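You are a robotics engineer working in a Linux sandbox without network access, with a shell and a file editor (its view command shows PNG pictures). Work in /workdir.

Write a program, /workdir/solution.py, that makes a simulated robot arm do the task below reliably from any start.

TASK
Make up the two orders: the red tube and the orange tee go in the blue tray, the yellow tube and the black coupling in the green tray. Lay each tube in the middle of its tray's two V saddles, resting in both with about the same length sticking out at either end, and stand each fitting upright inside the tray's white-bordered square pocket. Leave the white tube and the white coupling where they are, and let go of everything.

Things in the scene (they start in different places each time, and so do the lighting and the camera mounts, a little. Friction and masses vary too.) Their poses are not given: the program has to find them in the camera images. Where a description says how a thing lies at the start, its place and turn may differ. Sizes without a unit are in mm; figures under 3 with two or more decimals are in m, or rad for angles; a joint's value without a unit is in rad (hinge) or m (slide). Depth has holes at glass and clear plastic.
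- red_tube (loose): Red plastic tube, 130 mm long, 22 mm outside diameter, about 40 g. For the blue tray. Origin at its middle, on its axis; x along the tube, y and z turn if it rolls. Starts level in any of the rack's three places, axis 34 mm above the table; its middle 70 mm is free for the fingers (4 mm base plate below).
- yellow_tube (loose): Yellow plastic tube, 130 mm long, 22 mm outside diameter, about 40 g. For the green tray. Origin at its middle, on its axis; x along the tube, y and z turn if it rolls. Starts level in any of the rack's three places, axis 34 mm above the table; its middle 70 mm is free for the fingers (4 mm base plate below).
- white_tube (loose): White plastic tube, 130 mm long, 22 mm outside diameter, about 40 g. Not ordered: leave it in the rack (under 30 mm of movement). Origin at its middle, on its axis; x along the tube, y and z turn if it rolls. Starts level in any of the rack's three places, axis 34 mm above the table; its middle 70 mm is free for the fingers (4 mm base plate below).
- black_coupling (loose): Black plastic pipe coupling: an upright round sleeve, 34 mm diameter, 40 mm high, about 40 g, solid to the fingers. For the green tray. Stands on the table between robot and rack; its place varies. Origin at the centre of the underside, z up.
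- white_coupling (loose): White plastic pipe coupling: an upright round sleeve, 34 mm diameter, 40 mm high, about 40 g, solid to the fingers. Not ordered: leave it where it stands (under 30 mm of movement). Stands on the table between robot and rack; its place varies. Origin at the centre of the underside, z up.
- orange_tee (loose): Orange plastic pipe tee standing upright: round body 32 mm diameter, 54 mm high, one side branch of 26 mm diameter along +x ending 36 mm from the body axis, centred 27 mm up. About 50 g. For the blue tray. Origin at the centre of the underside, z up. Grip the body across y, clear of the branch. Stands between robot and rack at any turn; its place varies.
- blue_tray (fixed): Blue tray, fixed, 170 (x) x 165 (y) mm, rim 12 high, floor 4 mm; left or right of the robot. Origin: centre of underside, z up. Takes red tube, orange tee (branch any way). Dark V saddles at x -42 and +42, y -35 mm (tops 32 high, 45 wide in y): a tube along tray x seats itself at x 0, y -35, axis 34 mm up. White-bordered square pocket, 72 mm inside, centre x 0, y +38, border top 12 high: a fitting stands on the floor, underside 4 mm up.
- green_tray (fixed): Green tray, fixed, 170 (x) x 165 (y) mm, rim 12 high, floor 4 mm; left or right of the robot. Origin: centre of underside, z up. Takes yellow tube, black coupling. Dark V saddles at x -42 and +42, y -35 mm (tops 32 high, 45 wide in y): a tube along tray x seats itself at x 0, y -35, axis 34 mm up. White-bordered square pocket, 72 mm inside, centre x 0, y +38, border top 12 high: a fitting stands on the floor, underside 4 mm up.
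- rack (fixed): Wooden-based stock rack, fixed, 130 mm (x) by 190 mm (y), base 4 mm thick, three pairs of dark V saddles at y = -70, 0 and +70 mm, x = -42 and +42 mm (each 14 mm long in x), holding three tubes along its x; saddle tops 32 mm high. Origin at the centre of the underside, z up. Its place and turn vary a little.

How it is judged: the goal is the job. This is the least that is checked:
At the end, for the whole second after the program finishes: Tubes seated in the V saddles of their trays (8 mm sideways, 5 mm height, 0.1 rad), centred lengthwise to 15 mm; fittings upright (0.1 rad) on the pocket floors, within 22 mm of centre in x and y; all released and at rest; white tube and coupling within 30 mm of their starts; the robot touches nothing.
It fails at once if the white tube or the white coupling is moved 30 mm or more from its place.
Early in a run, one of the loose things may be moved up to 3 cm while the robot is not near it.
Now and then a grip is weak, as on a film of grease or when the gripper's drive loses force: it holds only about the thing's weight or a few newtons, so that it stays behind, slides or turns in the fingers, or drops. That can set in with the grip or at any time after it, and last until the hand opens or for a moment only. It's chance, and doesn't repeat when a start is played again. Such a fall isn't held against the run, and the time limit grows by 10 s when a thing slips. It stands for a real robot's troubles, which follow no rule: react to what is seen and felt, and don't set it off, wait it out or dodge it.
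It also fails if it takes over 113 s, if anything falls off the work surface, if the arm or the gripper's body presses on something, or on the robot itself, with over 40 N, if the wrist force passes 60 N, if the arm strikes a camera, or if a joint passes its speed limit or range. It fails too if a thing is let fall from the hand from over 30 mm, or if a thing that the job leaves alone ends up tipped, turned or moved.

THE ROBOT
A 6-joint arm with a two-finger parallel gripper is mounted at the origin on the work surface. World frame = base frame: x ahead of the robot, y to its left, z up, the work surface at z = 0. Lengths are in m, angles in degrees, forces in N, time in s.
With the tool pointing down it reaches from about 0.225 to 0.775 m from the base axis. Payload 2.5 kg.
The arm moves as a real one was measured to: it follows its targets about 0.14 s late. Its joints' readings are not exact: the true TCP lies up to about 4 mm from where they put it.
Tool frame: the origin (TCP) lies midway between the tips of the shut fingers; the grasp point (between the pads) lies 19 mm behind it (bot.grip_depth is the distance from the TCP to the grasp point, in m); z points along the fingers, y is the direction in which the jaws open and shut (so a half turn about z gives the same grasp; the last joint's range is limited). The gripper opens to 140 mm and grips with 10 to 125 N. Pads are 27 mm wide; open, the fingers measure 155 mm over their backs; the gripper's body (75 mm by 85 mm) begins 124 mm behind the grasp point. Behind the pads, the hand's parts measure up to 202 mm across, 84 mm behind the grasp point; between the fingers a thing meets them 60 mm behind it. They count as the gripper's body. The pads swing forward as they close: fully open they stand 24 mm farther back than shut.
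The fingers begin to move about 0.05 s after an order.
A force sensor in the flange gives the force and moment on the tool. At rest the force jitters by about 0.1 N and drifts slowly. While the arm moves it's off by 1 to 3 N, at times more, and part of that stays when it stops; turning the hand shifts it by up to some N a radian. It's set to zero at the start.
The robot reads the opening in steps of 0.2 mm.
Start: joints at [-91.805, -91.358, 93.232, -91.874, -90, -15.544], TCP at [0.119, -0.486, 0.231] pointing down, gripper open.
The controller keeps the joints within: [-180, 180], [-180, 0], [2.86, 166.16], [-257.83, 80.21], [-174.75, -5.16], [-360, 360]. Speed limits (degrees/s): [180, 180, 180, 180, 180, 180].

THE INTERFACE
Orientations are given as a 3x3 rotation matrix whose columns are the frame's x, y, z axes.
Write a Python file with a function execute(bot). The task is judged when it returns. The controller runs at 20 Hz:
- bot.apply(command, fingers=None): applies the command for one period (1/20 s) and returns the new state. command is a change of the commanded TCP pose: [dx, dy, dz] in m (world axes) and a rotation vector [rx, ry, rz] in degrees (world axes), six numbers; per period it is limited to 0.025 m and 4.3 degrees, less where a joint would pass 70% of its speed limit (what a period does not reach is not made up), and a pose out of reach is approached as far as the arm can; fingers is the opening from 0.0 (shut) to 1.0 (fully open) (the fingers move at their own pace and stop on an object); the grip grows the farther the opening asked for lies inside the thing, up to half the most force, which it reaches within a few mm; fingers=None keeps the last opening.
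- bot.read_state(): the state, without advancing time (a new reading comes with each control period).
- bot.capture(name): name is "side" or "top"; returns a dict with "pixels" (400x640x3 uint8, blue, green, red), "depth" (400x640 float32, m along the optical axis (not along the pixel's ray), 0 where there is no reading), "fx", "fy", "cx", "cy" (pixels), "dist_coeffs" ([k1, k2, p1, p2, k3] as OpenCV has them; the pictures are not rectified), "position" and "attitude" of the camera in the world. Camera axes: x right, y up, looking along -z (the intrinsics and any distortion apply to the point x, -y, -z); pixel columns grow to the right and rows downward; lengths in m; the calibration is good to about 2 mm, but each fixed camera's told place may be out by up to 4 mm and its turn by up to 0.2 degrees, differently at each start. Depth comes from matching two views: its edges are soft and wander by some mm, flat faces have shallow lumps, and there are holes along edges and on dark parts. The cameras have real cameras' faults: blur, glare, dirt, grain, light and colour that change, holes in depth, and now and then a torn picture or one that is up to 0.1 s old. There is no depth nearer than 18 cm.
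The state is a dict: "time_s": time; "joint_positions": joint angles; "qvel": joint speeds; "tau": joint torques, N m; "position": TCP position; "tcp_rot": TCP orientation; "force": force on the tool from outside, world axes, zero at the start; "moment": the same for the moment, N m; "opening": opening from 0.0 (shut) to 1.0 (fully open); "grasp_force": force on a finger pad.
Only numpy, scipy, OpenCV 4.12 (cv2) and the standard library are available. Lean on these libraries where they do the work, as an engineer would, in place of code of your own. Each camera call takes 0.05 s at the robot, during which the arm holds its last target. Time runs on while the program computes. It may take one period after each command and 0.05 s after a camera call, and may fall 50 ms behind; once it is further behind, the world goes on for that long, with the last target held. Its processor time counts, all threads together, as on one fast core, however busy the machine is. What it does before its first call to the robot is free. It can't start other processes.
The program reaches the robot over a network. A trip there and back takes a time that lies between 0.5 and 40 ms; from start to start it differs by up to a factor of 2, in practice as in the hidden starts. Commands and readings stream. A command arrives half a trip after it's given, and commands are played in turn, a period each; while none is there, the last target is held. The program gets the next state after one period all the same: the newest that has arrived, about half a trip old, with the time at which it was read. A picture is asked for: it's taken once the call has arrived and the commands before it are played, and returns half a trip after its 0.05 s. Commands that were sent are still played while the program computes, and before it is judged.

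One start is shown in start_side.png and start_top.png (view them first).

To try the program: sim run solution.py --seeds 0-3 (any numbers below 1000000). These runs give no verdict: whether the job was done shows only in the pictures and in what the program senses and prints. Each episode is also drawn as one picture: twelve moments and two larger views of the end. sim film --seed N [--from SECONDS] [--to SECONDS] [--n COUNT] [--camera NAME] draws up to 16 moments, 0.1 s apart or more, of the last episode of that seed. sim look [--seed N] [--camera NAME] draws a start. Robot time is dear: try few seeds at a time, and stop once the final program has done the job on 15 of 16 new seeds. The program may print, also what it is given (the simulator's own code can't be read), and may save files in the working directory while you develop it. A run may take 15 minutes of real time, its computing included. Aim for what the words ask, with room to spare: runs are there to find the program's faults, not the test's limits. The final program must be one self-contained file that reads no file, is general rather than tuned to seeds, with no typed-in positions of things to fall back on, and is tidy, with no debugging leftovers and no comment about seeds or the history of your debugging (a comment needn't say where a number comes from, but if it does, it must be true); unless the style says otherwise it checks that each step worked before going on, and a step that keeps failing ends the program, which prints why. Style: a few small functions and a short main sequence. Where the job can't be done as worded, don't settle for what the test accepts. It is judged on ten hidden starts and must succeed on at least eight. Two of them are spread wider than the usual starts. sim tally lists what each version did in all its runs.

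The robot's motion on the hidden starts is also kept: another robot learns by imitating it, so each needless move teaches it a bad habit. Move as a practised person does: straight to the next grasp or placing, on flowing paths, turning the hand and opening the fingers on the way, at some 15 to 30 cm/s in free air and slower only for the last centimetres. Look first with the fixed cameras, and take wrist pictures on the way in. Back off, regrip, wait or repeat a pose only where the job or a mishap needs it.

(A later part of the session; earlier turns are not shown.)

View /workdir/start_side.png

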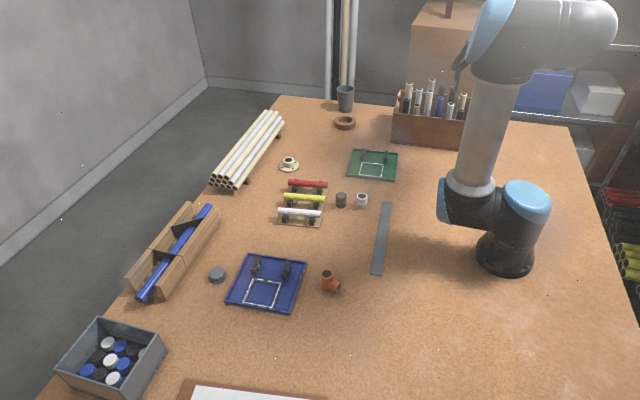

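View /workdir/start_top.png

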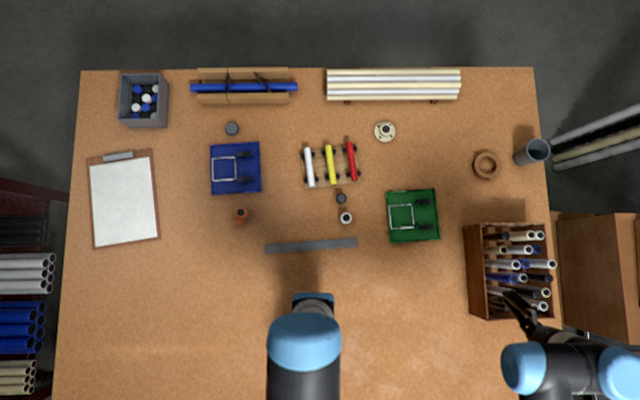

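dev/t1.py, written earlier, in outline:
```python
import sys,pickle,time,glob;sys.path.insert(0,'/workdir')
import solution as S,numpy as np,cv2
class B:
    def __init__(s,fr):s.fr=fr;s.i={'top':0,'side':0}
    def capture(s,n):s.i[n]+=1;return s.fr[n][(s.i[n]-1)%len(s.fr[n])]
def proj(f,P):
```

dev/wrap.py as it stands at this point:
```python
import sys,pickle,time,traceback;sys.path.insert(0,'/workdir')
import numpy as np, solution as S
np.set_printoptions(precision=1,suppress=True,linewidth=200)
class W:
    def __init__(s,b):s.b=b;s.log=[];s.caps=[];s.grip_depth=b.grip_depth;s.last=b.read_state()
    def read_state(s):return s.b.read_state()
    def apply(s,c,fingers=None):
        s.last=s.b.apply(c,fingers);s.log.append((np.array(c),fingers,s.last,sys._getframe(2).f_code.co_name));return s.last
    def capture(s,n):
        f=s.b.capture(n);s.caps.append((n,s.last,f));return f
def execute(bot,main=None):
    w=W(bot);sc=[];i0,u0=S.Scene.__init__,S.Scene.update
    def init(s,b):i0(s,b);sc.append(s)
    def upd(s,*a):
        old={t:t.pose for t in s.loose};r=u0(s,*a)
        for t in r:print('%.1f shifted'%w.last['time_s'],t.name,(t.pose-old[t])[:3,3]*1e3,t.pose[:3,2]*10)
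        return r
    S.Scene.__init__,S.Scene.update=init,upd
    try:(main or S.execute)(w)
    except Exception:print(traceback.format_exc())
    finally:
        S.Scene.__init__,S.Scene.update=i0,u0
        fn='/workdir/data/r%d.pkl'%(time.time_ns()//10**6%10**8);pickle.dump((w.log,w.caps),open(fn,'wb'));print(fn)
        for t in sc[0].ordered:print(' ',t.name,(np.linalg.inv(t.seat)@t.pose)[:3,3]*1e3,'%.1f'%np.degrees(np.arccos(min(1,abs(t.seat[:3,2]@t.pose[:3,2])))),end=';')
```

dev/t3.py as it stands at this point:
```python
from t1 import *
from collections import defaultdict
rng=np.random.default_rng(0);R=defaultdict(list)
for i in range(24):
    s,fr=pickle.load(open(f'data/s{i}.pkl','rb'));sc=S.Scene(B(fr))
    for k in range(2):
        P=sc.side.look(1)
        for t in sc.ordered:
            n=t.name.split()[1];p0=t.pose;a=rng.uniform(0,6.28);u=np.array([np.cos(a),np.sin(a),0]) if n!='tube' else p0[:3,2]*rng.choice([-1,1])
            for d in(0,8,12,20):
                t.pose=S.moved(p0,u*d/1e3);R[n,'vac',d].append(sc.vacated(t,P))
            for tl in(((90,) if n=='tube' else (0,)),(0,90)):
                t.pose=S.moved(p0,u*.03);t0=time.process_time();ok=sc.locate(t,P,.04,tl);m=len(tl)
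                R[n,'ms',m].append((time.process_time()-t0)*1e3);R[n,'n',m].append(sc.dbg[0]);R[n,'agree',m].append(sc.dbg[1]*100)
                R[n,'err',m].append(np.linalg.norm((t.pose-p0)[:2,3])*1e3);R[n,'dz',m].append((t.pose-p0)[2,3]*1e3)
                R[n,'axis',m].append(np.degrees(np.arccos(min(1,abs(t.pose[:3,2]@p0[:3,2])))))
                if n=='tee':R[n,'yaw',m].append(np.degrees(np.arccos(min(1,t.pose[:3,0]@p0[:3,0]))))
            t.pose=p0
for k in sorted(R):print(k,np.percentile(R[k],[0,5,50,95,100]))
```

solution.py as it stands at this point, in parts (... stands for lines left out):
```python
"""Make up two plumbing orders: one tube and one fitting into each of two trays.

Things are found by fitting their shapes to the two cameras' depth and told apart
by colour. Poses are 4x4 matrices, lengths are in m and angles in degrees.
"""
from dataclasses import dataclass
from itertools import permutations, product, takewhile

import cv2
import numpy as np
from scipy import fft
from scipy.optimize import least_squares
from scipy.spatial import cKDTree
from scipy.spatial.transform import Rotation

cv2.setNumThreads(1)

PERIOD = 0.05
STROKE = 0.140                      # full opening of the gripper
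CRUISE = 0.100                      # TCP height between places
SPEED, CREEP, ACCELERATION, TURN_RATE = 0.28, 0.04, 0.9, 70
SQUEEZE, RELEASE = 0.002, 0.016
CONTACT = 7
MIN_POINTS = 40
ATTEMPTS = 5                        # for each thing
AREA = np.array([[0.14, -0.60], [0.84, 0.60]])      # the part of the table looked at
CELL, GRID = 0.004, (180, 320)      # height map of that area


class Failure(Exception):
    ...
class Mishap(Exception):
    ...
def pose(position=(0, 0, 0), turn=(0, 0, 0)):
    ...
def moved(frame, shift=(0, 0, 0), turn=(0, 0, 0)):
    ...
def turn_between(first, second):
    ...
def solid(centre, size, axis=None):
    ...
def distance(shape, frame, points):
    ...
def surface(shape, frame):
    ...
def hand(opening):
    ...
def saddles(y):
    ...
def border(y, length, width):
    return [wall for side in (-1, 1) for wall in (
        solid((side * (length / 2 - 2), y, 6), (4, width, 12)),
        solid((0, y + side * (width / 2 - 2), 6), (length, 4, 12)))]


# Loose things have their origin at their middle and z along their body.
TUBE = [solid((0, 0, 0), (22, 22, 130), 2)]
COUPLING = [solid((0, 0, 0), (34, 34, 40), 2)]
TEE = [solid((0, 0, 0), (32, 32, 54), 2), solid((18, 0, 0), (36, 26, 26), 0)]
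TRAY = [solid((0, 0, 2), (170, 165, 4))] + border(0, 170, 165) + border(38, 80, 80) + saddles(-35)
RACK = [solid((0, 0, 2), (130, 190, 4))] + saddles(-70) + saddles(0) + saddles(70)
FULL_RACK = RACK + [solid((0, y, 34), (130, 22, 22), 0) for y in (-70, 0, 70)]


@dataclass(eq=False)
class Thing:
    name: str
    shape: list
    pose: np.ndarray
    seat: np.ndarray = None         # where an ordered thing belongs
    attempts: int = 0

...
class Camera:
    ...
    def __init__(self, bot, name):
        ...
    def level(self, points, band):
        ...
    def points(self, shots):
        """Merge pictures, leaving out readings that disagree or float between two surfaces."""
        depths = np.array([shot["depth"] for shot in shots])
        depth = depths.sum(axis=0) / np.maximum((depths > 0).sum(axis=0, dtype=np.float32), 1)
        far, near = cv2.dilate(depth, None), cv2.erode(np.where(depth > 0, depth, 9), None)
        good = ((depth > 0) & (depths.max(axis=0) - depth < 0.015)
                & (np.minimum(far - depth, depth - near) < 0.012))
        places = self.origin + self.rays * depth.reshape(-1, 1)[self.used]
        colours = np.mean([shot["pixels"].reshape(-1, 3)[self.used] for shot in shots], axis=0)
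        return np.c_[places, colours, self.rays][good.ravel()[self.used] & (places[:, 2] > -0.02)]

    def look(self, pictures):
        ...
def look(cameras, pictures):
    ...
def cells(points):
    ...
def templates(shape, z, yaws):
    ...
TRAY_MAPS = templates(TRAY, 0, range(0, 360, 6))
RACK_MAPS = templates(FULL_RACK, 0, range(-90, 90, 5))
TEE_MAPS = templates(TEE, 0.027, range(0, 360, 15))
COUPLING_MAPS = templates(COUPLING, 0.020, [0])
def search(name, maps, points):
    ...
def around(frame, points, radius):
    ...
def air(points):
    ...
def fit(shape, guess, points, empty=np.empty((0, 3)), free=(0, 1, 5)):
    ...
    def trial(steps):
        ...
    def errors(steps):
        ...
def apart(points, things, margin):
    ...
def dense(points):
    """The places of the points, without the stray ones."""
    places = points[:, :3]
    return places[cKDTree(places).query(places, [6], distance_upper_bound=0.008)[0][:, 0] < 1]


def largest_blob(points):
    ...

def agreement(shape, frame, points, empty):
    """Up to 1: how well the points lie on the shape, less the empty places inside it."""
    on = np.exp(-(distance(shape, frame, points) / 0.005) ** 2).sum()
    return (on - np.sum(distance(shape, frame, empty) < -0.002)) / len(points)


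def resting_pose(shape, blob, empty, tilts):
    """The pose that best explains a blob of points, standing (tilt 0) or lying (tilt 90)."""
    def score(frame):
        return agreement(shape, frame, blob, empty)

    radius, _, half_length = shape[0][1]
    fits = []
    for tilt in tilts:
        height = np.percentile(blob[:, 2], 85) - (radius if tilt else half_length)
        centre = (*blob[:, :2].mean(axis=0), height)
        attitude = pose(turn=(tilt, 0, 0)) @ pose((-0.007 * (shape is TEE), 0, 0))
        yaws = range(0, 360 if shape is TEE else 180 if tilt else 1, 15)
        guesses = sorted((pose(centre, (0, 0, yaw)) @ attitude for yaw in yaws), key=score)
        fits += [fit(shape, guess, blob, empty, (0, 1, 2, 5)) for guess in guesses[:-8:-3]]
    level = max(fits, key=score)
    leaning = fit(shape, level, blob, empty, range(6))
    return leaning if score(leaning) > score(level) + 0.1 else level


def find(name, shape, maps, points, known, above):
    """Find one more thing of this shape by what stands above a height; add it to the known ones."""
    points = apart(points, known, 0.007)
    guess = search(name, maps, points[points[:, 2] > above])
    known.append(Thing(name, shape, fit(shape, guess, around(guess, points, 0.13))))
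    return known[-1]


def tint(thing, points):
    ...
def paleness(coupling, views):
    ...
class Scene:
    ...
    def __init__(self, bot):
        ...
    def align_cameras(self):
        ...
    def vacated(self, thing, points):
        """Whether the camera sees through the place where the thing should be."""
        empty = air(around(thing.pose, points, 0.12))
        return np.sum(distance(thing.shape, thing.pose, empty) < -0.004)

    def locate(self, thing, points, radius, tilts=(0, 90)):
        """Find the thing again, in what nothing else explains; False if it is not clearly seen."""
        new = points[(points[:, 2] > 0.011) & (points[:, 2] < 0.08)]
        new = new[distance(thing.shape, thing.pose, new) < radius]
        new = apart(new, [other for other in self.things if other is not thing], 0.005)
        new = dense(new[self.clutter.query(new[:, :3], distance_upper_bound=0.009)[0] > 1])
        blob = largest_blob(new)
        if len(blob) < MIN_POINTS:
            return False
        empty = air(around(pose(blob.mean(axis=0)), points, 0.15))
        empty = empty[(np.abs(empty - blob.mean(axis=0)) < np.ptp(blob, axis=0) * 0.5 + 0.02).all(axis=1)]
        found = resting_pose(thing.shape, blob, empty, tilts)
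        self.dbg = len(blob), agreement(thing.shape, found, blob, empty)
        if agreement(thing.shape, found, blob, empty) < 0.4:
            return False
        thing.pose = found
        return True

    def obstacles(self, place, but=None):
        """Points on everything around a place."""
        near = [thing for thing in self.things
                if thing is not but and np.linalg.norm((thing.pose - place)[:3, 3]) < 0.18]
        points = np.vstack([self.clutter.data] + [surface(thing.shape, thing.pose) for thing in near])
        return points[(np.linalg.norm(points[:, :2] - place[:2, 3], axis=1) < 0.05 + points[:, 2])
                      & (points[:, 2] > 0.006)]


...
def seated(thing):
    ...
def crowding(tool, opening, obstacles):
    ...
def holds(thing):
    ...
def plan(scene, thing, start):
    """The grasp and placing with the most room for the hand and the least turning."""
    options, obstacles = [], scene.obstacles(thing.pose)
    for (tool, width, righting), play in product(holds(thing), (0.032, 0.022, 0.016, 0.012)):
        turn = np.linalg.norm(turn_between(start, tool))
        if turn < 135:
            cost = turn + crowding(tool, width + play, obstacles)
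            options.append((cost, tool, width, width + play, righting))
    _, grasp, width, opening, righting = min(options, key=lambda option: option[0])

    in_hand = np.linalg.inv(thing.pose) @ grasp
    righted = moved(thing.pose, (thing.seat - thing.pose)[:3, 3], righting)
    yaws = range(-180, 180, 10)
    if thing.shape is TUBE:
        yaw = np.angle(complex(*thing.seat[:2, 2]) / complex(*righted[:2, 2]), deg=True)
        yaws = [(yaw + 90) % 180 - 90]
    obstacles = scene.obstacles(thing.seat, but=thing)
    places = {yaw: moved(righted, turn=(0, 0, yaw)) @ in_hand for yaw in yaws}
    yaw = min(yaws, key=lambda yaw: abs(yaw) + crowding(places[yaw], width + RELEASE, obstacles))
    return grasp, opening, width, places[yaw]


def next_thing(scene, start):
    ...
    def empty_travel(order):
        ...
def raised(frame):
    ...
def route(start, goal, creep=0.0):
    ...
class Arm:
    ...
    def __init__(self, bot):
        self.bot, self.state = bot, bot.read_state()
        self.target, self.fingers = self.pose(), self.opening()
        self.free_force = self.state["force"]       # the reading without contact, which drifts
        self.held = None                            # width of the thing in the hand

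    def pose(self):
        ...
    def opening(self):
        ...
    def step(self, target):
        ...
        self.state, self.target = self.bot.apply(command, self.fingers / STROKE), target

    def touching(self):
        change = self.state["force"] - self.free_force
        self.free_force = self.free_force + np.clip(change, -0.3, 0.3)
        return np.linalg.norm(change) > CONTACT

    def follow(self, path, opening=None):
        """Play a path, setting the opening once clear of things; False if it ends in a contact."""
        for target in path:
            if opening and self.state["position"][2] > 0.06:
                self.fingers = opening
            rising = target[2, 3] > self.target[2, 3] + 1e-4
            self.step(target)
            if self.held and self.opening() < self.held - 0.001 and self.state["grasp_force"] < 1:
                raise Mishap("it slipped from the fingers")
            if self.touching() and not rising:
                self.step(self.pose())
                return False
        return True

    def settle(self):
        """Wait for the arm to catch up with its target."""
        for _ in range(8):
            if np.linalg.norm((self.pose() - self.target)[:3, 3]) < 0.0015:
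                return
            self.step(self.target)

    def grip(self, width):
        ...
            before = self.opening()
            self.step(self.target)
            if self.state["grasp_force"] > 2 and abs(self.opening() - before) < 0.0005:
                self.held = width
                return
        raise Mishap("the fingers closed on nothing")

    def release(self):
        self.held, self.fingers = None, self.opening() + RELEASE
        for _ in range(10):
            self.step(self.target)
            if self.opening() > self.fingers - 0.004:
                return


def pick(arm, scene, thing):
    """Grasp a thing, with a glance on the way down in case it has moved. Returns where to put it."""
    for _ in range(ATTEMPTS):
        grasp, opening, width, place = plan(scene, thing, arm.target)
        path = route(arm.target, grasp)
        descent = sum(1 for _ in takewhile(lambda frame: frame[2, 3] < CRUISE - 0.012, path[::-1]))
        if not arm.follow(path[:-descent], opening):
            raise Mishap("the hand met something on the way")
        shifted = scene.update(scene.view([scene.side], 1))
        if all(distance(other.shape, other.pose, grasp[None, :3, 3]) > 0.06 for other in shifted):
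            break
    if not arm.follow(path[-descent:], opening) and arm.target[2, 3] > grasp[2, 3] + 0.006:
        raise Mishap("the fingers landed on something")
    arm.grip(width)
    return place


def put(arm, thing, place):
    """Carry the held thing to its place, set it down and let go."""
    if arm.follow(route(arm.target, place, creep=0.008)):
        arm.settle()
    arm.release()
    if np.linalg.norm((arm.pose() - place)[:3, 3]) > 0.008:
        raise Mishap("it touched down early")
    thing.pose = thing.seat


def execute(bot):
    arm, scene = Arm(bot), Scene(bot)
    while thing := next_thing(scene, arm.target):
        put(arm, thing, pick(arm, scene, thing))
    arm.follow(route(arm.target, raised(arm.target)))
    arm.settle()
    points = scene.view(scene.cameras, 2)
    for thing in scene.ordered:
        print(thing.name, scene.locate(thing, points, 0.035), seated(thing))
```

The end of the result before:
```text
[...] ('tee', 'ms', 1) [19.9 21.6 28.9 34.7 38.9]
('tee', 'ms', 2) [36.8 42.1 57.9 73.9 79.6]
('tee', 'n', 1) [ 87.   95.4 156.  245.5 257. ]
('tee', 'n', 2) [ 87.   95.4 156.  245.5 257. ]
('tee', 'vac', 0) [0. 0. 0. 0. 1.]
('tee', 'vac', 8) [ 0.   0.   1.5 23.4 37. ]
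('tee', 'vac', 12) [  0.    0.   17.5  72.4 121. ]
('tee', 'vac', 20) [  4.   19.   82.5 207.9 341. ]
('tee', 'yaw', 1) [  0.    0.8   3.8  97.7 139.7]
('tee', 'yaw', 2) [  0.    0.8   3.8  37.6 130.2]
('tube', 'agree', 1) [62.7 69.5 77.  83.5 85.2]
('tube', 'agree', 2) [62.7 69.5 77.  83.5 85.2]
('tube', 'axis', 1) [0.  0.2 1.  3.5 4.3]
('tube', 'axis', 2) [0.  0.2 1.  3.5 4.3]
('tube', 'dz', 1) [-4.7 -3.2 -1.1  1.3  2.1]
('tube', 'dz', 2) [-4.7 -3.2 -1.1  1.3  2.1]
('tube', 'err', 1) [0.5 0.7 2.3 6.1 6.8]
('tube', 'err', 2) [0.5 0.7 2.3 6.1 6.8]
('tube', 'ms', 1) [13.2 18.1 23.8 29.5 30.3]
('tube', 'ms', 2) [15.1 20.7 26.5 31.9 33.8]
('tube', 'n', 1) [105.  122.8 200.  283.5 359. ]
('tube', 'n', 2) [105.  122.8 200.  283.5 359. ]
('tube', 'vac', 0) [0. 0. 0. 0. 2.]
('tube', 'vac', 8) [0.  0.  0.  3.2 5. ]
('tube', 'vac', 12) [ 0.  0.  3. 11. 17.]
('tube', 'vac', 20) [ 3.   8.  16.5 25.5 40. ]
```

```bash
cd /workdir; python3 - <<'E'
s=open('solution.py').read()
def sub(start,end,new):
    global s
    i=s.index(start);j=s.index(end,i) if end else len(s);s=s[:i]+new+s[j:]
def rep(a,b):
    global s
    assert a in s,a
    s=s.replace(a,b)
rep('depth - near) < 0.012))','depth - near) < 0.016))')
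rep('query(places, [6], distance_upper_bound=0.008)','query(places, [7], distance_upper_bound=0.010)')
sub('def resting_pose(','def find(name','''def resting_pose(thing, blob, empty, tilts):
    """The pose that best explains a blob of points, standing (tilt 0) or lying (tilt 90).

    The known pose, and then the known attitude, hold unless another is clearly better.
    """
    def score(frame):
        return agreement(shape, frame, blob, empty)

    def level_fit(guess):
        return fit(shape, guess, blob, empty, free=(0, 1, 2, 5))

    shape, middle = thing.shape, blob[:, :2].mean(axis=0)
    radius, _, half_length = shape[0][1]
    fits = []
    for tilt in tilts:
        centre = (*middle, np.percentile(blob[:, 2], 85) - (radius if tilt else half_length))
        attitude = pose((-0.005 if shape is TEE else 0, 0, 0), (tilt, 0, 0))
        yaws = range(0, 360 if shape is TEE else 180 if tilt else 1, 15)
        guesses = sorted((pose(centre, (0, 0, yaw)) @ attitude for yaw in yaws), key=score, reverse=True)
        fits += map(level_fit, guesses[:1] if shape is TUBE else guesses[:7:3])
    level = max(fits, key=score)
    slid = level_fit(moved(thing.pose, (*(middle - thing.pose[:2, 3]), 0)))
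    leaning = fit(shape, level, blob, empty, free=range(6))
    options = ((thing.pose, 0.16), (slid, 0.05), (level, 0), (leaning, -0.08))
    return max(options, key=lambda option: score(option[0]) + option[1])[0]


''')
rep('''empty) < -0.004)
''','''empty) < -0.004) > 5
''')
rep('''        found = resting_pose(thing.shape, blob, empty, tilts)
        self.dbg = len(blob), agreement(thing.shape, found, blob, empty)
''','''        found = resting_pose(thing, blob, empty, tilts)
''')
rep('''    def obstacles(''','''    def glance(self, wanted):
        """Check the wanted thing and any that has left its place; return those that have moved."""
        points, shifted = self.side.look(1), []
        for thing in self.loose:
            before = thing.pose
            if thing is wanted or self.vacated(thing, points):
                self.locate(thing, points, 0.04, [0] if abs(before[2, 2]) > 0.7 else [90])
            if thing.pose is not before:
                shifted.append(thing)
            elif thing is wanted and self.vacated(thing, points):
                raise Mishap("it is not where it was")
        return shifted

    def obstacles(''')
sub('    def follow(','    def settle(','''    def follow(self, path, opening=None):
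        """Play a path, setting the opening once clear of things; False if a contact stops it."""
        for target in path:
            if opening and self.state["position"][2] > 0.06:
                self.fingers = opening
            rising = target[2, 3] > self.state["position"][2] + 0.0005
            self.step(target)
            if self.held and self.empty():
                raise Mishap("it slipped from the fingers")
            if self.touching() and not rising:
                self.step(self.pose())
                return False
        return True

''')
sub('    def grip(','    def release(','''    def empty(self):
        return self.opening() < self.fingers + 0.0005 and self.state["grasp_force"] < 1

    def grip(self, width):
        """Close lightly, so that a jammed thing slides before the wrist is overloaded."""
        self.fingers = width - SQUEEZE
        for count in range(12):
            before = self.opening()
            self.step(self.target)
            if count > 2 and abs(self.opening() - before) < 0.0005:
                break
        if self.empty() or self.opening() > width + 0.008:
            raise Mishap("the fingers did not close on its body")
        self.held = True

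''')
rep("self.held = None                            # width of the thing in the hand","self.held = False")
rep("self.held, self.fingers = None,","self.held, self.fingers = False,")
sub('def pick(',None,'''def pick(arm, scene, thing):
    """Grasp a thing, with a glance on the way down in case it has moved. Returns where to put it."""
    for _ in range(3):
        grasp, opening, width, place = plan(scene, thing, arm.target)
        path = route(arm.target, grasp)
        descent = max(i for i, frame in enumerate(path) if frame[2, 3] > CRUISE - 0.015) + 1
        if not arm.follow(path[:descent], opening):
            raise Mishap("the hand met something on the way")
        gaps = [distance(other.shape, other.pose, grasp[None, :3, 3])[0] for other in scene.glance(thing)]
        if min(gaps, default=1) > 0.06:
            break
    else:
        raise Mishap("it does not keep still")
    if not arm.follow(path[descent:], opening) and arm.target[2, 3] > grasp[2, 3] + 0.006:
        raise Mishap("the fingers landed on something")
    arm.grip(width)
    return place


def put(arm, thing, place):
    """Carry the held thing to its place, set it down and let go."""
    for _ in range(3):
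        if arm.follow(route(arm.target, place, creep=0.008)):
            arm.settle()
        short = (arm.pose() - place)[:3, 3]
        if np.hypot(*short[:2]) < 0.012 and short[2] < 0.045:
            break
    else:
        raise Failure(f"the {thing.name} cannot be brought to its tray")
    arm.release()
    if short[2] > 0.008:
        raise Mishap("it touched down early")
    thing.pose = place @ thing.in_hand


def rise(arm):
    arm.follow(route(arm.target, raised(arm.target)))


def find_again(arm, scene, thing):
    """After a mishap, look until the thing is seen at rest, swinging the arm aside if it is hidden."""
    arm.release()
    rise(arm)
    for _ in range(10):
        before = thing.pose
        if not scene.locate(thing, look(scene.cameras, 2), radius=1):
            bearing = np.degrees(np.arctan2(arm.target[1, 3], arm.target[0, 3]))
            aside = pose(turn=(0, 0, max(-25, -60 - bearing))) @ arm.target
            aside[:3, 3] = (*aside[:2, 3] * 0.45 / np.hypot(*aside[:2, 3]), 0.25)
            arm.follow(route(arm.target, aside))
        elif thing.pose is before:
            return
    raise Failure(f"the {thing.name} cannot be found")


def deliver(arm, scene, thing):
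    for _ in range(ATTEMPTS):
        try:
            return put(arm, thing, pick(arm, scene, thing))
        except Mishap as mishap:
            print(f"{thing.name}: {mishap}")
            find_again(arm, scene, thing)
            if seated(thing):
                return
    raise Failure(f"the {thing.name} was not delivered in {ATTEMPTS} attempts")


def inspect(arm, scene):
    """Lift the hand clear and look whether both orders are complete."""
    rise(arm)
    points = look(scene.cameras, 2)
    for thing in scene.ordered:
        if not scene.locate(thing, points, radius=0.04) or not seated(thing):
            find_again(arm, scene, thing)
    return all(map(seated, scene.ordered))


def execute(bot):
    try:
        scene, arm = Scene(bot), Arm(bot)
        for _ in range(12):
            if thing := next_thing(scene, arm.target):
                deliver(arm, scene, thing)
            elif inspect(arm, scene):
                print("Both orders are made up.")
                return
        raise Failure("the things do not stay in their places")
    except Failure as failure:
        print(f"Stopped: {failure}.")
''')
rep('''    thing.pose = place @ thing.in_hand
''','''    thing.pose = place @ in_hand
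''')
rep('''set it down and let go."""
''','''set it down and let go."""
    in_hand = np.linalg.inv(arm.target) @ thing.pose
''')
rep("    attempts: int = 0\n","")
rep("permutations, product, takewhile","permutations, product")
rep("SQUEEZE, RELEASE = 0.002, 0.016\nCONTACT = 7","SQUEEZE, RELEASE = 0.0015, 0.016\nCONTACT = 10")
rep("(thing.seat - thing.pose)[:3, 3], righting)","(thing.seat - thing.pose)[:3, 3] + (0, 0, 0.0007), righting)")
open('solution.py','w').write(s)
w=open('dev/wrap.py').read().replace('S.Scene.update','S.Scene.glance')
open('dev/wrap.py','w').write(w)
E
cat > dev/t3.py <<'E'
from t1 import *
from collections import defaultdict
rng=np.random.default_rng(0);R=defaultdict(list)
def rec(k,t,p0):
    R[k+('err',)].append(np.linalg.norm((t.pose-p0)[:2,3])*1e3)
    R[k+('axis',)].append(np.degrees(np.arccos(min(1,abs(t.pose[:3,2]@p0[:3,2])))))
    if k[0]=='tee':R[k+('yaw',)].append(np.degrees(np.arccos(min(1,t.pose[:3,0]@p0[:3,0]))))
for i in range(24):
    s,fr=pickle.load(open(f'data/s{i}.pkl','rb'));sc=S.Scene(B(fr));st=S.pose(s['position']);st[:3,:3]=s['tcp_rot']
    for t in sc.ordered:
        n=t.name.split()[1];p0=t.pose
        t0=time.process_time();g,o,w,pl=S.plan(sc,t,st);R[n,'plan ms'].append((time.process_time()-t0)*1e3)
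        R[n,'gap'].append(S.distance(S.hand(o),g,sc.obstacles(t.pose)).min()*1e3)
        R[n,'turns'].append(np.linalg.norm(S.turn_between(g,pl)))
        for k in range(2):
            a=rng.uniform(0,6.28);u=np.array([np.cos(a),np.sin(a),0]) if n!='tube' else p0[:3,2]*rng.choice([-1,1])
            for d in(0,12,30):
                t.pose=S.moved(p0,u*d/1e3);t0=time.process_time()
                try:r=sc.glance(t);assert set(r)<={t}
                except S.Mishap:print('mishap',i,n,d);continue
                R[n,'ms'].append((time.process_time()-t0)*1e3);rec((n,'d%d'%d),t,p0)
            t.pose=S.moved(p0,(0,.2,0),(0,0,70));ok=sc.locate(t,S.look(sc.cameras[k:],2),1);rec((n,'lost'+['both','side'][k]),t,p0)
        t.pose=p0
for k in sorted(R):print(k,np.percentile(R[k],[0,5,50,90,95,100]))
E
OMP_NUM_THREADS=1 python3 dev/t3.py
```

```text
mishap 2 tube 12
mishap 2 tube 12
mishap 15 tube 12
mishap 15 tube 12
mishap 22 tube 12
('coupling', 'd0', 'axis') [0. 0. 0. 0. 0. 0.]
('coupling', 'd0', 'err') [0.  0.  0.  0.  4.3 6.4]
('coupling', 'd12', 'axis') [0. 0. 0. 0. 0. 0.]
('coupling', 'd12', 'err') [0.3 0.5 1.4 3.6 4.1 4.4]
('coupling', 'd30', 'axis') [0. 0. 0. 0. 0. 0.]
('coupling', 'd30', 'err') [0.5 0.5 1.2 3.2 3.3 3.7]
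('coupling', 'gap') [10.5 10.8 15.8 15.8 15.8 16.2]
('coupling', 'lostboth', 'axis') [0. 0. 0. 0. 0. 0.]
('coupling', 'lostboth', 'err') [0.1 0.2 0.4 0.9 1.1 1.2]
('coupling', 'lostside', 'axis') [0. 0. 0. 0. 0. 0.]
('coupling', 'lostside', 'err') [0.4 0.6 0.9 1.9 2.  2.5]
('coupling', 'ms') [15.2 24.  27.3 29.9 30.7 33.5]
('coupling', 'plan ms') [14.4 14.7 16.4 17.7 17.9 19.6]
('coupling', 'turns') [0. 0. 0. 0. 0. 0.]
('tee', 'd0', 'axis') [0. 0. 0. 0. 0. 0.]
('tee', 'd0', 'err') [0. 0. 0. 0. 0. 0.]
('tee', 'd0', 'yaw') [0. 0. 0. 0. 0. 0.]
('tee', 'd12', 'axis') [0. 0. 0. 0. 0. 0.]
('tee', 'd12', 'err') [0.3 0.4 1.4 2.6 3.3 3.7]
('tee', 'd12', 'yaw') [ 0.   0.1  2.5  7.5  8.8 11.5]
('tee', 'd30', 'axis') [0. 0. 0. 0. 0. 0.]
('tee', 'd30', 'err') [0.3 0.4 1.1 2.9 3.1 3.4]
('tee', 'd30', 'yaw') [0.  0.2 2.4 7.7 9.3 9.7]
('tee', 'gap') [11.  11.5 16.  16.  16.  16. ]
('tee', 'lostboth', 'axis') [0. 0. 0. 0. 0. 0.]
('tee', 'lostboth', 'err') [0.1 0.2 0.5 1.1 1.2 1.4]
('tee', 'lostboth', 'yaw') [0.2 0.2 1.7 3.4 4.  6.1]
('tee', 'lostside', 'axis') [0. 0. 0. 0. 0. 0.]
('tee', 'lostside', 'err') [0.4 0.4 0.7 1.5 2.2 2.4]
('tee', 'lostside', 'yaw') [ 0.2  0.4  1.5  5.4  6.2 20.9]
('tee', 'ms') [35.8 37.7 44.3 49.6 52.4 54.8]
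('tee', 'plan ms') [4.8 4.9 5.7 6.7 6.8 7.4]
('tee', 'turns') [0. 0. 0. 0. 0. 0.]
('tube', 'd0', 'axis') [0. 0. 0. 0. 0. 0.]
('tube', 'd0', 'err') [0. 0. 0. 0. 0. 0.]
('tube', 'd12', 'axis') [0.  0.  0.8 2.7 3.3 4.2]
('tube', 'd12', 'err') [ 0.1  0.4  1.8 12.  12.  12. ]
('tube', 'd30', 'axis') [0.  0.1 0.7 1.9 2.5 3.3]
('tube', 'd30', 'err') [0.3 0.5 1.8 3.6 4.4 6. ]
('tube', 'gap') [14.3 16.  16.  16.  16.  16. ]
('tube', 'lostboth', 'axis') [0.  0.1 0.4 0.7 0.8 1.1]
('tube', 'lostboth', 'err') [0.1 0.2 0.7 1.3 1.7 3.3]
('tube', 'lostside', 'axis') [0.  0.  0.5 1.4 1.6 3. ]
('tube', 'lostside', 'err') [0.1 0.2 1.2 2.6 3.  5.1]
('tube', 'ms') [25.  26.7 30.  33.1 34.5 36.7]
('tube', 'plan ms') [4.  4.1 4.5 5.  5.1 5.3]
('tube', 'turns') [ 0.2  1.3 11.2 24.9 27.5 32.9]
```

```bash
cd /workdir; python3 - <<'E'
s=open('solution.py').read()
def rep(a,b):
    global s
    assert a in s,a
    s=s.replace(a,b)
rep("((thing.pose, 0.16), (slid","((level_fit(thing.pose), 0.07), (slid")
rep('''        thing.pose = found
''','''        if distance(thing.shape, thing.pose, surface(thing.shape, found)).max() > 0.0065:
            thing.pose = found
''')
open('solution.py','w').write(s)
E
OMP_NUM_THREADS=1 python3 dev/t3.py | grep -v -e gap -e turns -e plan; sim run dev/wrap.py --seeds 0-3
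```

```text
('coupling', 'd0', 'axis') [0. 0. 0. 0. 0. 0.]
('coupling', 'd0', 'err') [0. 0. 0. 0. 0. 0.]
('coupling', 'd12', 'axis') [0. 0. 0. 0. 0. 0.]
('coupling', 'd12', 'err') [0.3 0.5 1.5 3.6 3.9 4.4]
('coupling', 'd30', 'axis') [0. 0. 0. 0. 0. 0.]
('coupling', 'd30', 'err') [0.5 0.5 1.3 3.2 3.3 3.7]
('coupling', 'lostboth', 'axis') [0. 0. 0. 0. 0. 0.]
('coupling', 'lostboth', 'err') [0.1 0.2 0.4 0.9 1.1 1.2]
('coupling', 'lostside', 'axis') [0. 0. 0. 0. 0. 0.]
('coupling', 'lostside', 'err') [0.4 0.6 0.9 1.9 2.  2.5]
('coupling', 'ms') [15.9 26.9 31.9 35.4 36.5 39. ]
('tee', 'd0', 'axis') [0. 0. 0. 0. 0. 0.]
('tee', 'd0', 'err') [0. 0. 0. 0. 0. 0.]
('tee', 'd0', 'yaw') [0. 0. 0. 0. 0. 0.]
('tee', 'd12', 'axis') [0. 0. 0. 0. 0. 0.]
('tee', 'd12', 'err') [0.2 0.4 1.4 2.5 2.9 3.3]
('tee', 'd12', 'yaw') [ 0.   0.1  2.4  8.4  9.3 11.5]
('tee', 'd30', 'axis') [0. 0. 0. 0. 0. 0.]
('tee', 'd30', 'err') [0.3 0.4 1.4 2.9 3.1 3.4]
('tee', 'd30', 'yaw') [0.  0.2 2.6 7.7 9.3 9.7]
('tee', 'lostboth', 'axis') [0. 0. 0. 0. 0. 0.]
('tee', 'lostboth', 'err') [0.1 0.2 0.5 1.1 1.2 1.4]
('tee', 'lostboth', 'yaw') [0.2 0.2 1.7 3.4 4.  6.1]
('tee', 'lostside', 'axis') [0. 0. 0. 0. 0. 0.]
('tee', 'lostside', 'err') [0.4 0.4 0.7 1.5 2.2 2.4]
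('tee', 'lostside', 'yaw') [ 0.2  0.4  1.5  5.4  6.2 20.9]
('tee', 'ms') [41.1 42.5 50.8 59.2 61.1 67.8]
('tube', 'd0', 'axis') [0. 0. 0. 0. 0. 0.]
('tube', 'd0', 'err') [0. 0. 0. 0. 0. 0.]
('tube', 'd12', 'axis') [0.  0.1 1.  2.9 3.3 4.5]
('tube', 'd12', 'err') [ 0.2  0.5  2.   3.8  5.2 12. ]
('tube', 'd30', 'axis') [0.  0.2 0.8 2.2 2.3 4.3]
('tube', 'd30', 'err') [0.4 0.5 2.1 3.5 4.4 6.2]
('tube', 'lostboth', 'axis') [0.  0.1 0.4 0.7 0.8 1.1]
('tube', 'lostboth', 'err') [0.1 0.2 0.7 1.3 1.7 3.3]
('tube', 'lostside', 'axis') [0.  0.  0.5 1.4 1.6 3. ]
('tube', 'lostside', 'err') [0.1 0.2 1.2 2.6 3.  5.1]
('tube', 'ms') [28.5 30.1 34.3 39.5 40.6 44.8]
seed 0: ran (24.51 s, 0.45 s of it while the program computed)
  peaks (forces smoothed over 0.04 s; joint_speed as a share of its limit): {'wrist_N': 15.93, 'joint_speed': 0.44}
  printed:
    7.5 shifted orange tee [ 8.5 12.6 -2. ] [ 0.  0. 10.]
    Both orders are made up.
    /workdir/data/r14368537.pkl
      red tube [-0.7  0.   0. ] 0.0;  yellow tube [-0.7  0.   0. ] 0.0;  orange tee [0.  0.  0.7] 0.0;  black coupling [0.  0.  0.7] 0.0;
seed 1: ran (20.91 s, 0.47 s of it while the program computed)
  peaks (forces smoothed over 0.04 s; joint_speed as a share of its limit): {'wrist_N': 19.48, 'joint_speed': 0.53}
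  printed:
    Both orders are made up.
    /workdir/data/r14363484.pkl
      red tube [-0.7  0.   0. ] 0.0;  yellow tube [-0.7  0.   0. ] 0.0;  orange tee [0.  0.  0.7] 0.0;  black coupling [0.  0.  0.7] 0.0;
seed 2: ran (23.52 s, 0.47 s of it while the program computed)
  peaks (forces smoothed over 0.04 s; joint_speed as a share of its limit): {'wrist_N': 20.24, 'joint_speed': 0.4}
  printed:
    2.9 shifted black coupling [10.9 27.2 -1.2] [ 0.  0. 10.]
    Both orders are made up.
    /workdir/data/r14363794.pkl
      red tube [-0.7 -0.   0. ] 0.0;  yellow tube [-0.7  0.   0. ] 0.0;  orange tee [0.  0.  0.7] 0.0;  black coupling [-0.  -0.   0.7] 0.0;
seed 3: ran (25.35 s, 0.47 s of it while the program computed)
  peaks (forces smoothed over 0.04 s; joint_speed as a share of its limit): {'wrist_N': 12.12, 'joint_speed': 0.24}
  printed:
    8.6 shifted orange tee [-18.9   0.3  -1.1] [ 0.  0. 10.]
    Both orders are made up.
    /workdir/data/r14369141.pkl
      red tube [-0.7  0.   0. ] 0.0;  yellow tube [-0.7  0.   0. ] 0.0;  orange tee [ 0.  -0.   0.7] 0.0;  black coupling [-0.   0.   0.7] 0.0;
seed 0 drawn, picture: /workdir/pics/film_30_0.png
seed 1 drawn, picture: /workdir/pics/film_30_1.png
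seed 2 drawn, picture: /workdir/pics/film_30_2.png
seed 3 drawn, picture: /workdir/pics/film_30_3.png
4 run
```

```bash
cd /workdir; cat > dev/ends.py <<'E'
import sys,cv2,numpy as np
ims=[]
for f in sys.argv[1:]:
    im=cv2.imread(f);a=im[810:1010,100:470];b=im[830:1125,730:1000]
    t=np.hstack([cv2.resize(a,(629,340),interpolation=2),cv2.resize(b,(311,340),interpolation=2)]);cv2.putText(t,f.split('_')[-1][:-4],(4,22),0,.7,(255,255,255),2);ims.append(t)
if len(ims)%2:ims.append(ims[0]*0)
cv2.imwrite('pics/ends.png',np.vstack([np.hstack(ims[i:i+2]) for i in range(0,len(ims),2)]))
E
python3 dev/ends.py pics/film_30_*; cat > dev/sp.py <<'E'
import sys,pickle,numpy as np,cv2
rows=[]
for f in sys.argv[1:]:
    log,caps=pickle.load(open(f,'rb'));t=np.array([l[2]['time_s'] for l in log]);P=np.array([l[2]['position'] for l in log])
    v=np.r_[0,np.linalg.norm(np.diff(P,axis=0),axis=1)/np.maximum(np.diff(t),1e-3)];im=np.full((220,1800,3),255,'u1');k=1790/t[-1]
    for y in(50,100,150):im[210-y]=220
    for a,c in((v*500,(200,0,0)),(P[:,2]*1000,(0,150,0)),(np.array([np.linalg.norm(l[2]['force']) for l in log])*5,(0,0,220)),(np.array([l[2]['grasp_force'] for l in log])*2,(0,0,0))):
        cv2.polylines(im,[np.c_[t*k,210-a].astype('i4')],False,c,1,16)
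    rows.append(im)
cv2.imwrite('pics/sp.png',np.vstack(rows))
E
python3 dev/sp.py data/r1436*
```

View /workdir/pics/ends.png

View /workdir/pics/sp.png

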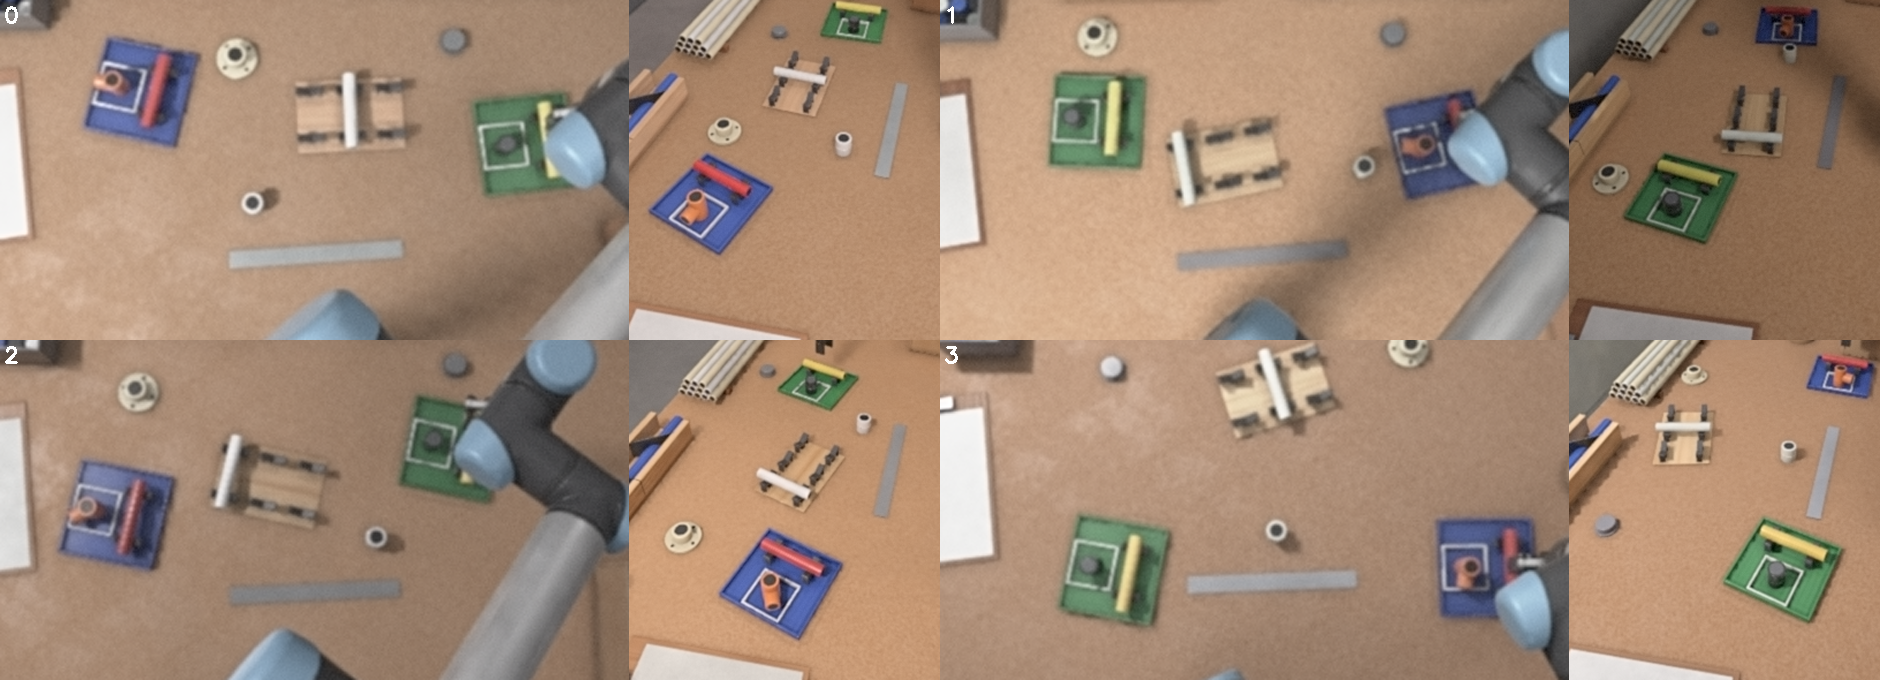

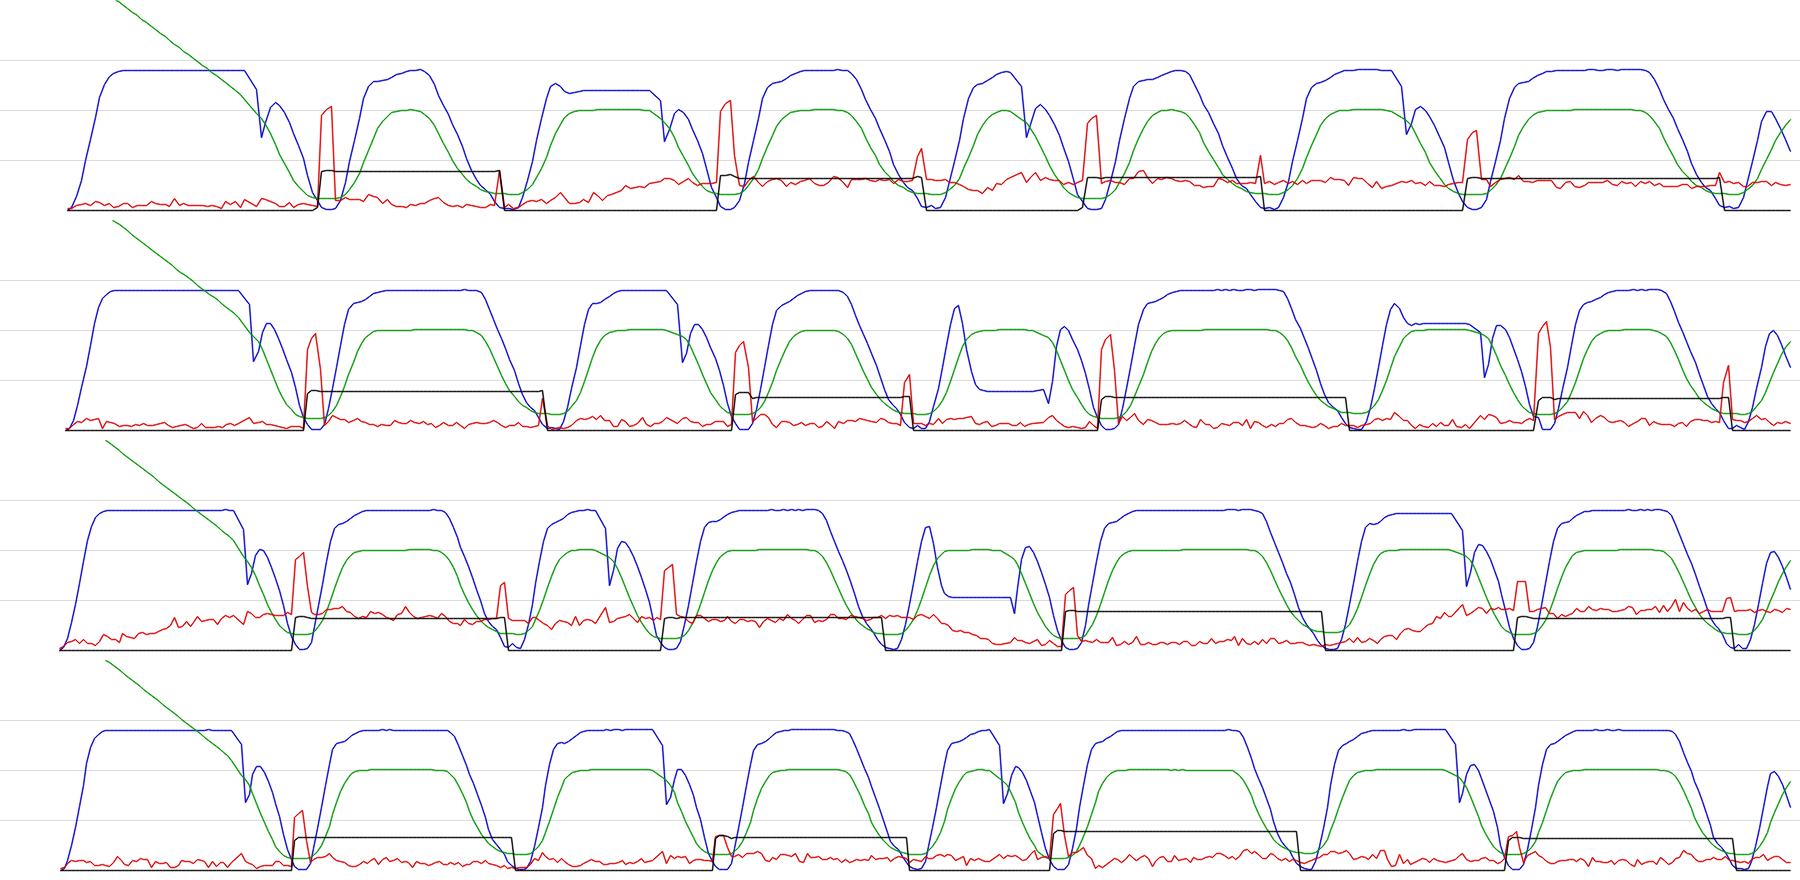

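```bash
cd /workdir; cat > dev/stage.py <<'E'
import sys;sys.path[:0]=['/workdir','/workdir/dev']
import numpy as np, solution as S, wrap
def spot(sc,t,rng,r):
    for _ in range(300):
        p=np.array([[rng.uniform(.42,.62),rng.uniform(-.25,.25),.004]])
        if min(S.distance(o.shape,o.pose,p)[0] for o in sc.things if o is not t)>r and sc.clutter.query(p)[0][0]>r:return p[0]
    return t.pose[:3,3].copy()
def lay(arm,sc,t,rng):
    tee=t.shape is S.TEE;w=.052 if tee else .034
    g,o,_,_=S.plan(sc,t,arm.target);c=t.pose[:3,3]+(.01*t.pose[:3,0] if tee else 0)
    d=S.moved(g,c-g[:3,3],(0,0,90*tee));j=d[:3,1];sg=rng.choice([-1,1])
    g=S.moved(d,turn=j*45*sg)@S.pose((0,0,.002))
    arm.follow(S.route(arm.target,g),w+.024);arm.grip(w)
    p=spot(sc,t,rng,.05);p[2]=.02
    arm.follow(S.route(arm.target,S.moved(d,p-c,-j*45*sg)@S.pose((0,0,.002)),.01));arm.settle();arm.release()
    print('laid',t.name,p*1e3,'top toward',S.pose(turn=-j*90*sg)[:3,2]*10)
def main(bot):
    sc,arm=S.Scene(bot),S.Arm(bot);rng=np.random.default_rng(int(sc.ordered[0].pose[0,3]*100))
    red,yel,tee,blk=sc.ordered
    def show(t):print('%.1f found'%arm.state['time_s'],t.name,t.pose[:3,3]*1e3,t.pose[:3,2]*10,t.pose[:3,0]*10)
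    p0=S.plan
    def high(*a):
        g,*r=p0(*a);S.plan=p0;return (S.moved(g,(0,0,.014)),*r)
    S.plan=high;S.deliver(arm,sc,red);print('peak',max(np.linalg.norm(l[2]['force']) for l in bot.log))
    S.pick(arm,sc,yel);p=spot(sc,yel,rng,.075);p[2]=.005
    arm.follow(S.route(arm.target,S.moved(arm.target,p-arm.target[:3,3],(0,0,50)),.01));arm.settle();arm.release()
    S.find_again(arm,sc,yel);show(yel);S.deliver(arm,sc,yel)
    for t in(tee,blk):
        sc.locate(t,S.look(sc.cameras,2),.04)
        lay(arm,sc,t,rng);S.find_again(arm,sc,t);show(t);S.deliver(arm,sc,t)
    print('done',S.inspect(arm,sc))
def execute(bot):wrap.execute(bot,main)
E
sim run dev/stage.py --seeds 3-4
```

```text
seed 3: stopped at 42.21 s: the program stopped with an error, or used up its computing time (42.21 s, 0.28 s of it while the program computed)
  peaks (forces smoothed over 0.04 s; joint_speed as a share of its limit): {'wrist_N': 28.53, 'joint_speed': 0.46}
  printed:
    Traceback (most recent call last):
      File "/workdir/dev/stage.py", line 32, in execute
        def execute(bot):wrap.execute(bot,main)
                         ~~~~~~~~~~~~^^^^^^^^^^
      File "/workdir/dev/wrap.py", line 23, in execute
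        fn='/workdir/data/r%d.pkl'%(time.time_ns()//10**6%10**8);pickle.dump((w.log,w.caps),open(fn,'wb'));print(fn)
                                                                 ~~~~~~~~~~~^^^^^^^^^^^^^^^^^^^^^^^^^^^^^^
    OSError: [Errno 27] File too large
    red tube: it touched down early
    peak 20.729360983292636
    12.2 shifted orange tee [-21.    0.5  -0.3] [ 0.  0. 10.]
    16.4 found yellow tube [ 539.  -230.2    9.9] [3.2 9.5 0. ] [-9.5  3.2  0. ]
    17.2 shifted yellow tube [ 1.1  6.4 -0.8] [3.7 9.3 0. ]
    laid orange tee [495.4 -93.1  20. ] top toward [-2.6 -9.7  0. ]
    27.4 found orange tee [504.3 -94.7  14.5] [3.  9.5 0. ] [-9.5  3.   0. ]
    laid black coupling [552.4 205.3  20. ] top toward [-3.4 -9.4  0. ]
    37.2 found black coupling [551.  206.3  17. ] [3.3 9.4 0. ] [-9.4  3.3  0. ]
    done True
seed 4: stopped at 39.19 s: the program stopped with an error, or used up its computing time (39.19 s, 0.34 s of it while the program computed)
  peaks (forces smoothed over 0.04 s; joint_speed as a share of its limit): {'wrist_N': 20.88, 'joint_speed': 0.62}
  printed:
    Traceback (most recent call last):
      File "/workdir/dev/stage.py", line 32, in execute
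        def execute(bot):wrap.execute(bot,main)
                         ~~~~~~~~~~~~^^^^^^^^^^
      File "/workdir/dev/wrap.py", line 23, in execute
        fn='/workdir/data/r%d.pkl'%(time.time_ns()//10**6%10**8);pickle.dump((w.log,w.caps),open(fn,'wb'));print(fn)
                                                                 ~~~~~~~~~~~^^^^^^^^^^^^^^^^^^^^^^^^^^^^^^
    OSError: [Errno 27] File too large
    red tube: it touched down early
    peak 22.095757601101912
    8.1 shifted orange tee [-11.2  16.3  -2.8] [ 0.  0. 10.]
    11.9 found yellow tube [612.8 -87.7   8. ] [7.9 6.2 0. ] [-6.2  7.9  0. ]
    laid orange tee [441.7  81.1  20. ] top toward [ 5.2 -8.5 -0. ]
    22.1 found orange tee [435.6  70.8  14.5] [ 5.1 -8.6  0. ] [8.6 5.1 0. ]
    laid black coupling [433.9 -28.3  20. ] top toward [ 5.  -8.7  0. ]
    33.2 found black coupling [433.6 -32.6  15.8] [ 4.5 -8.9  0. ] [8.9 4.5 0. ]
    done True
seed 3 drawn, picture: /workdir/pics/film_32_3.png
seed 4 drawn, picture: /workdir/pics/film_32_4.png
2 run
```

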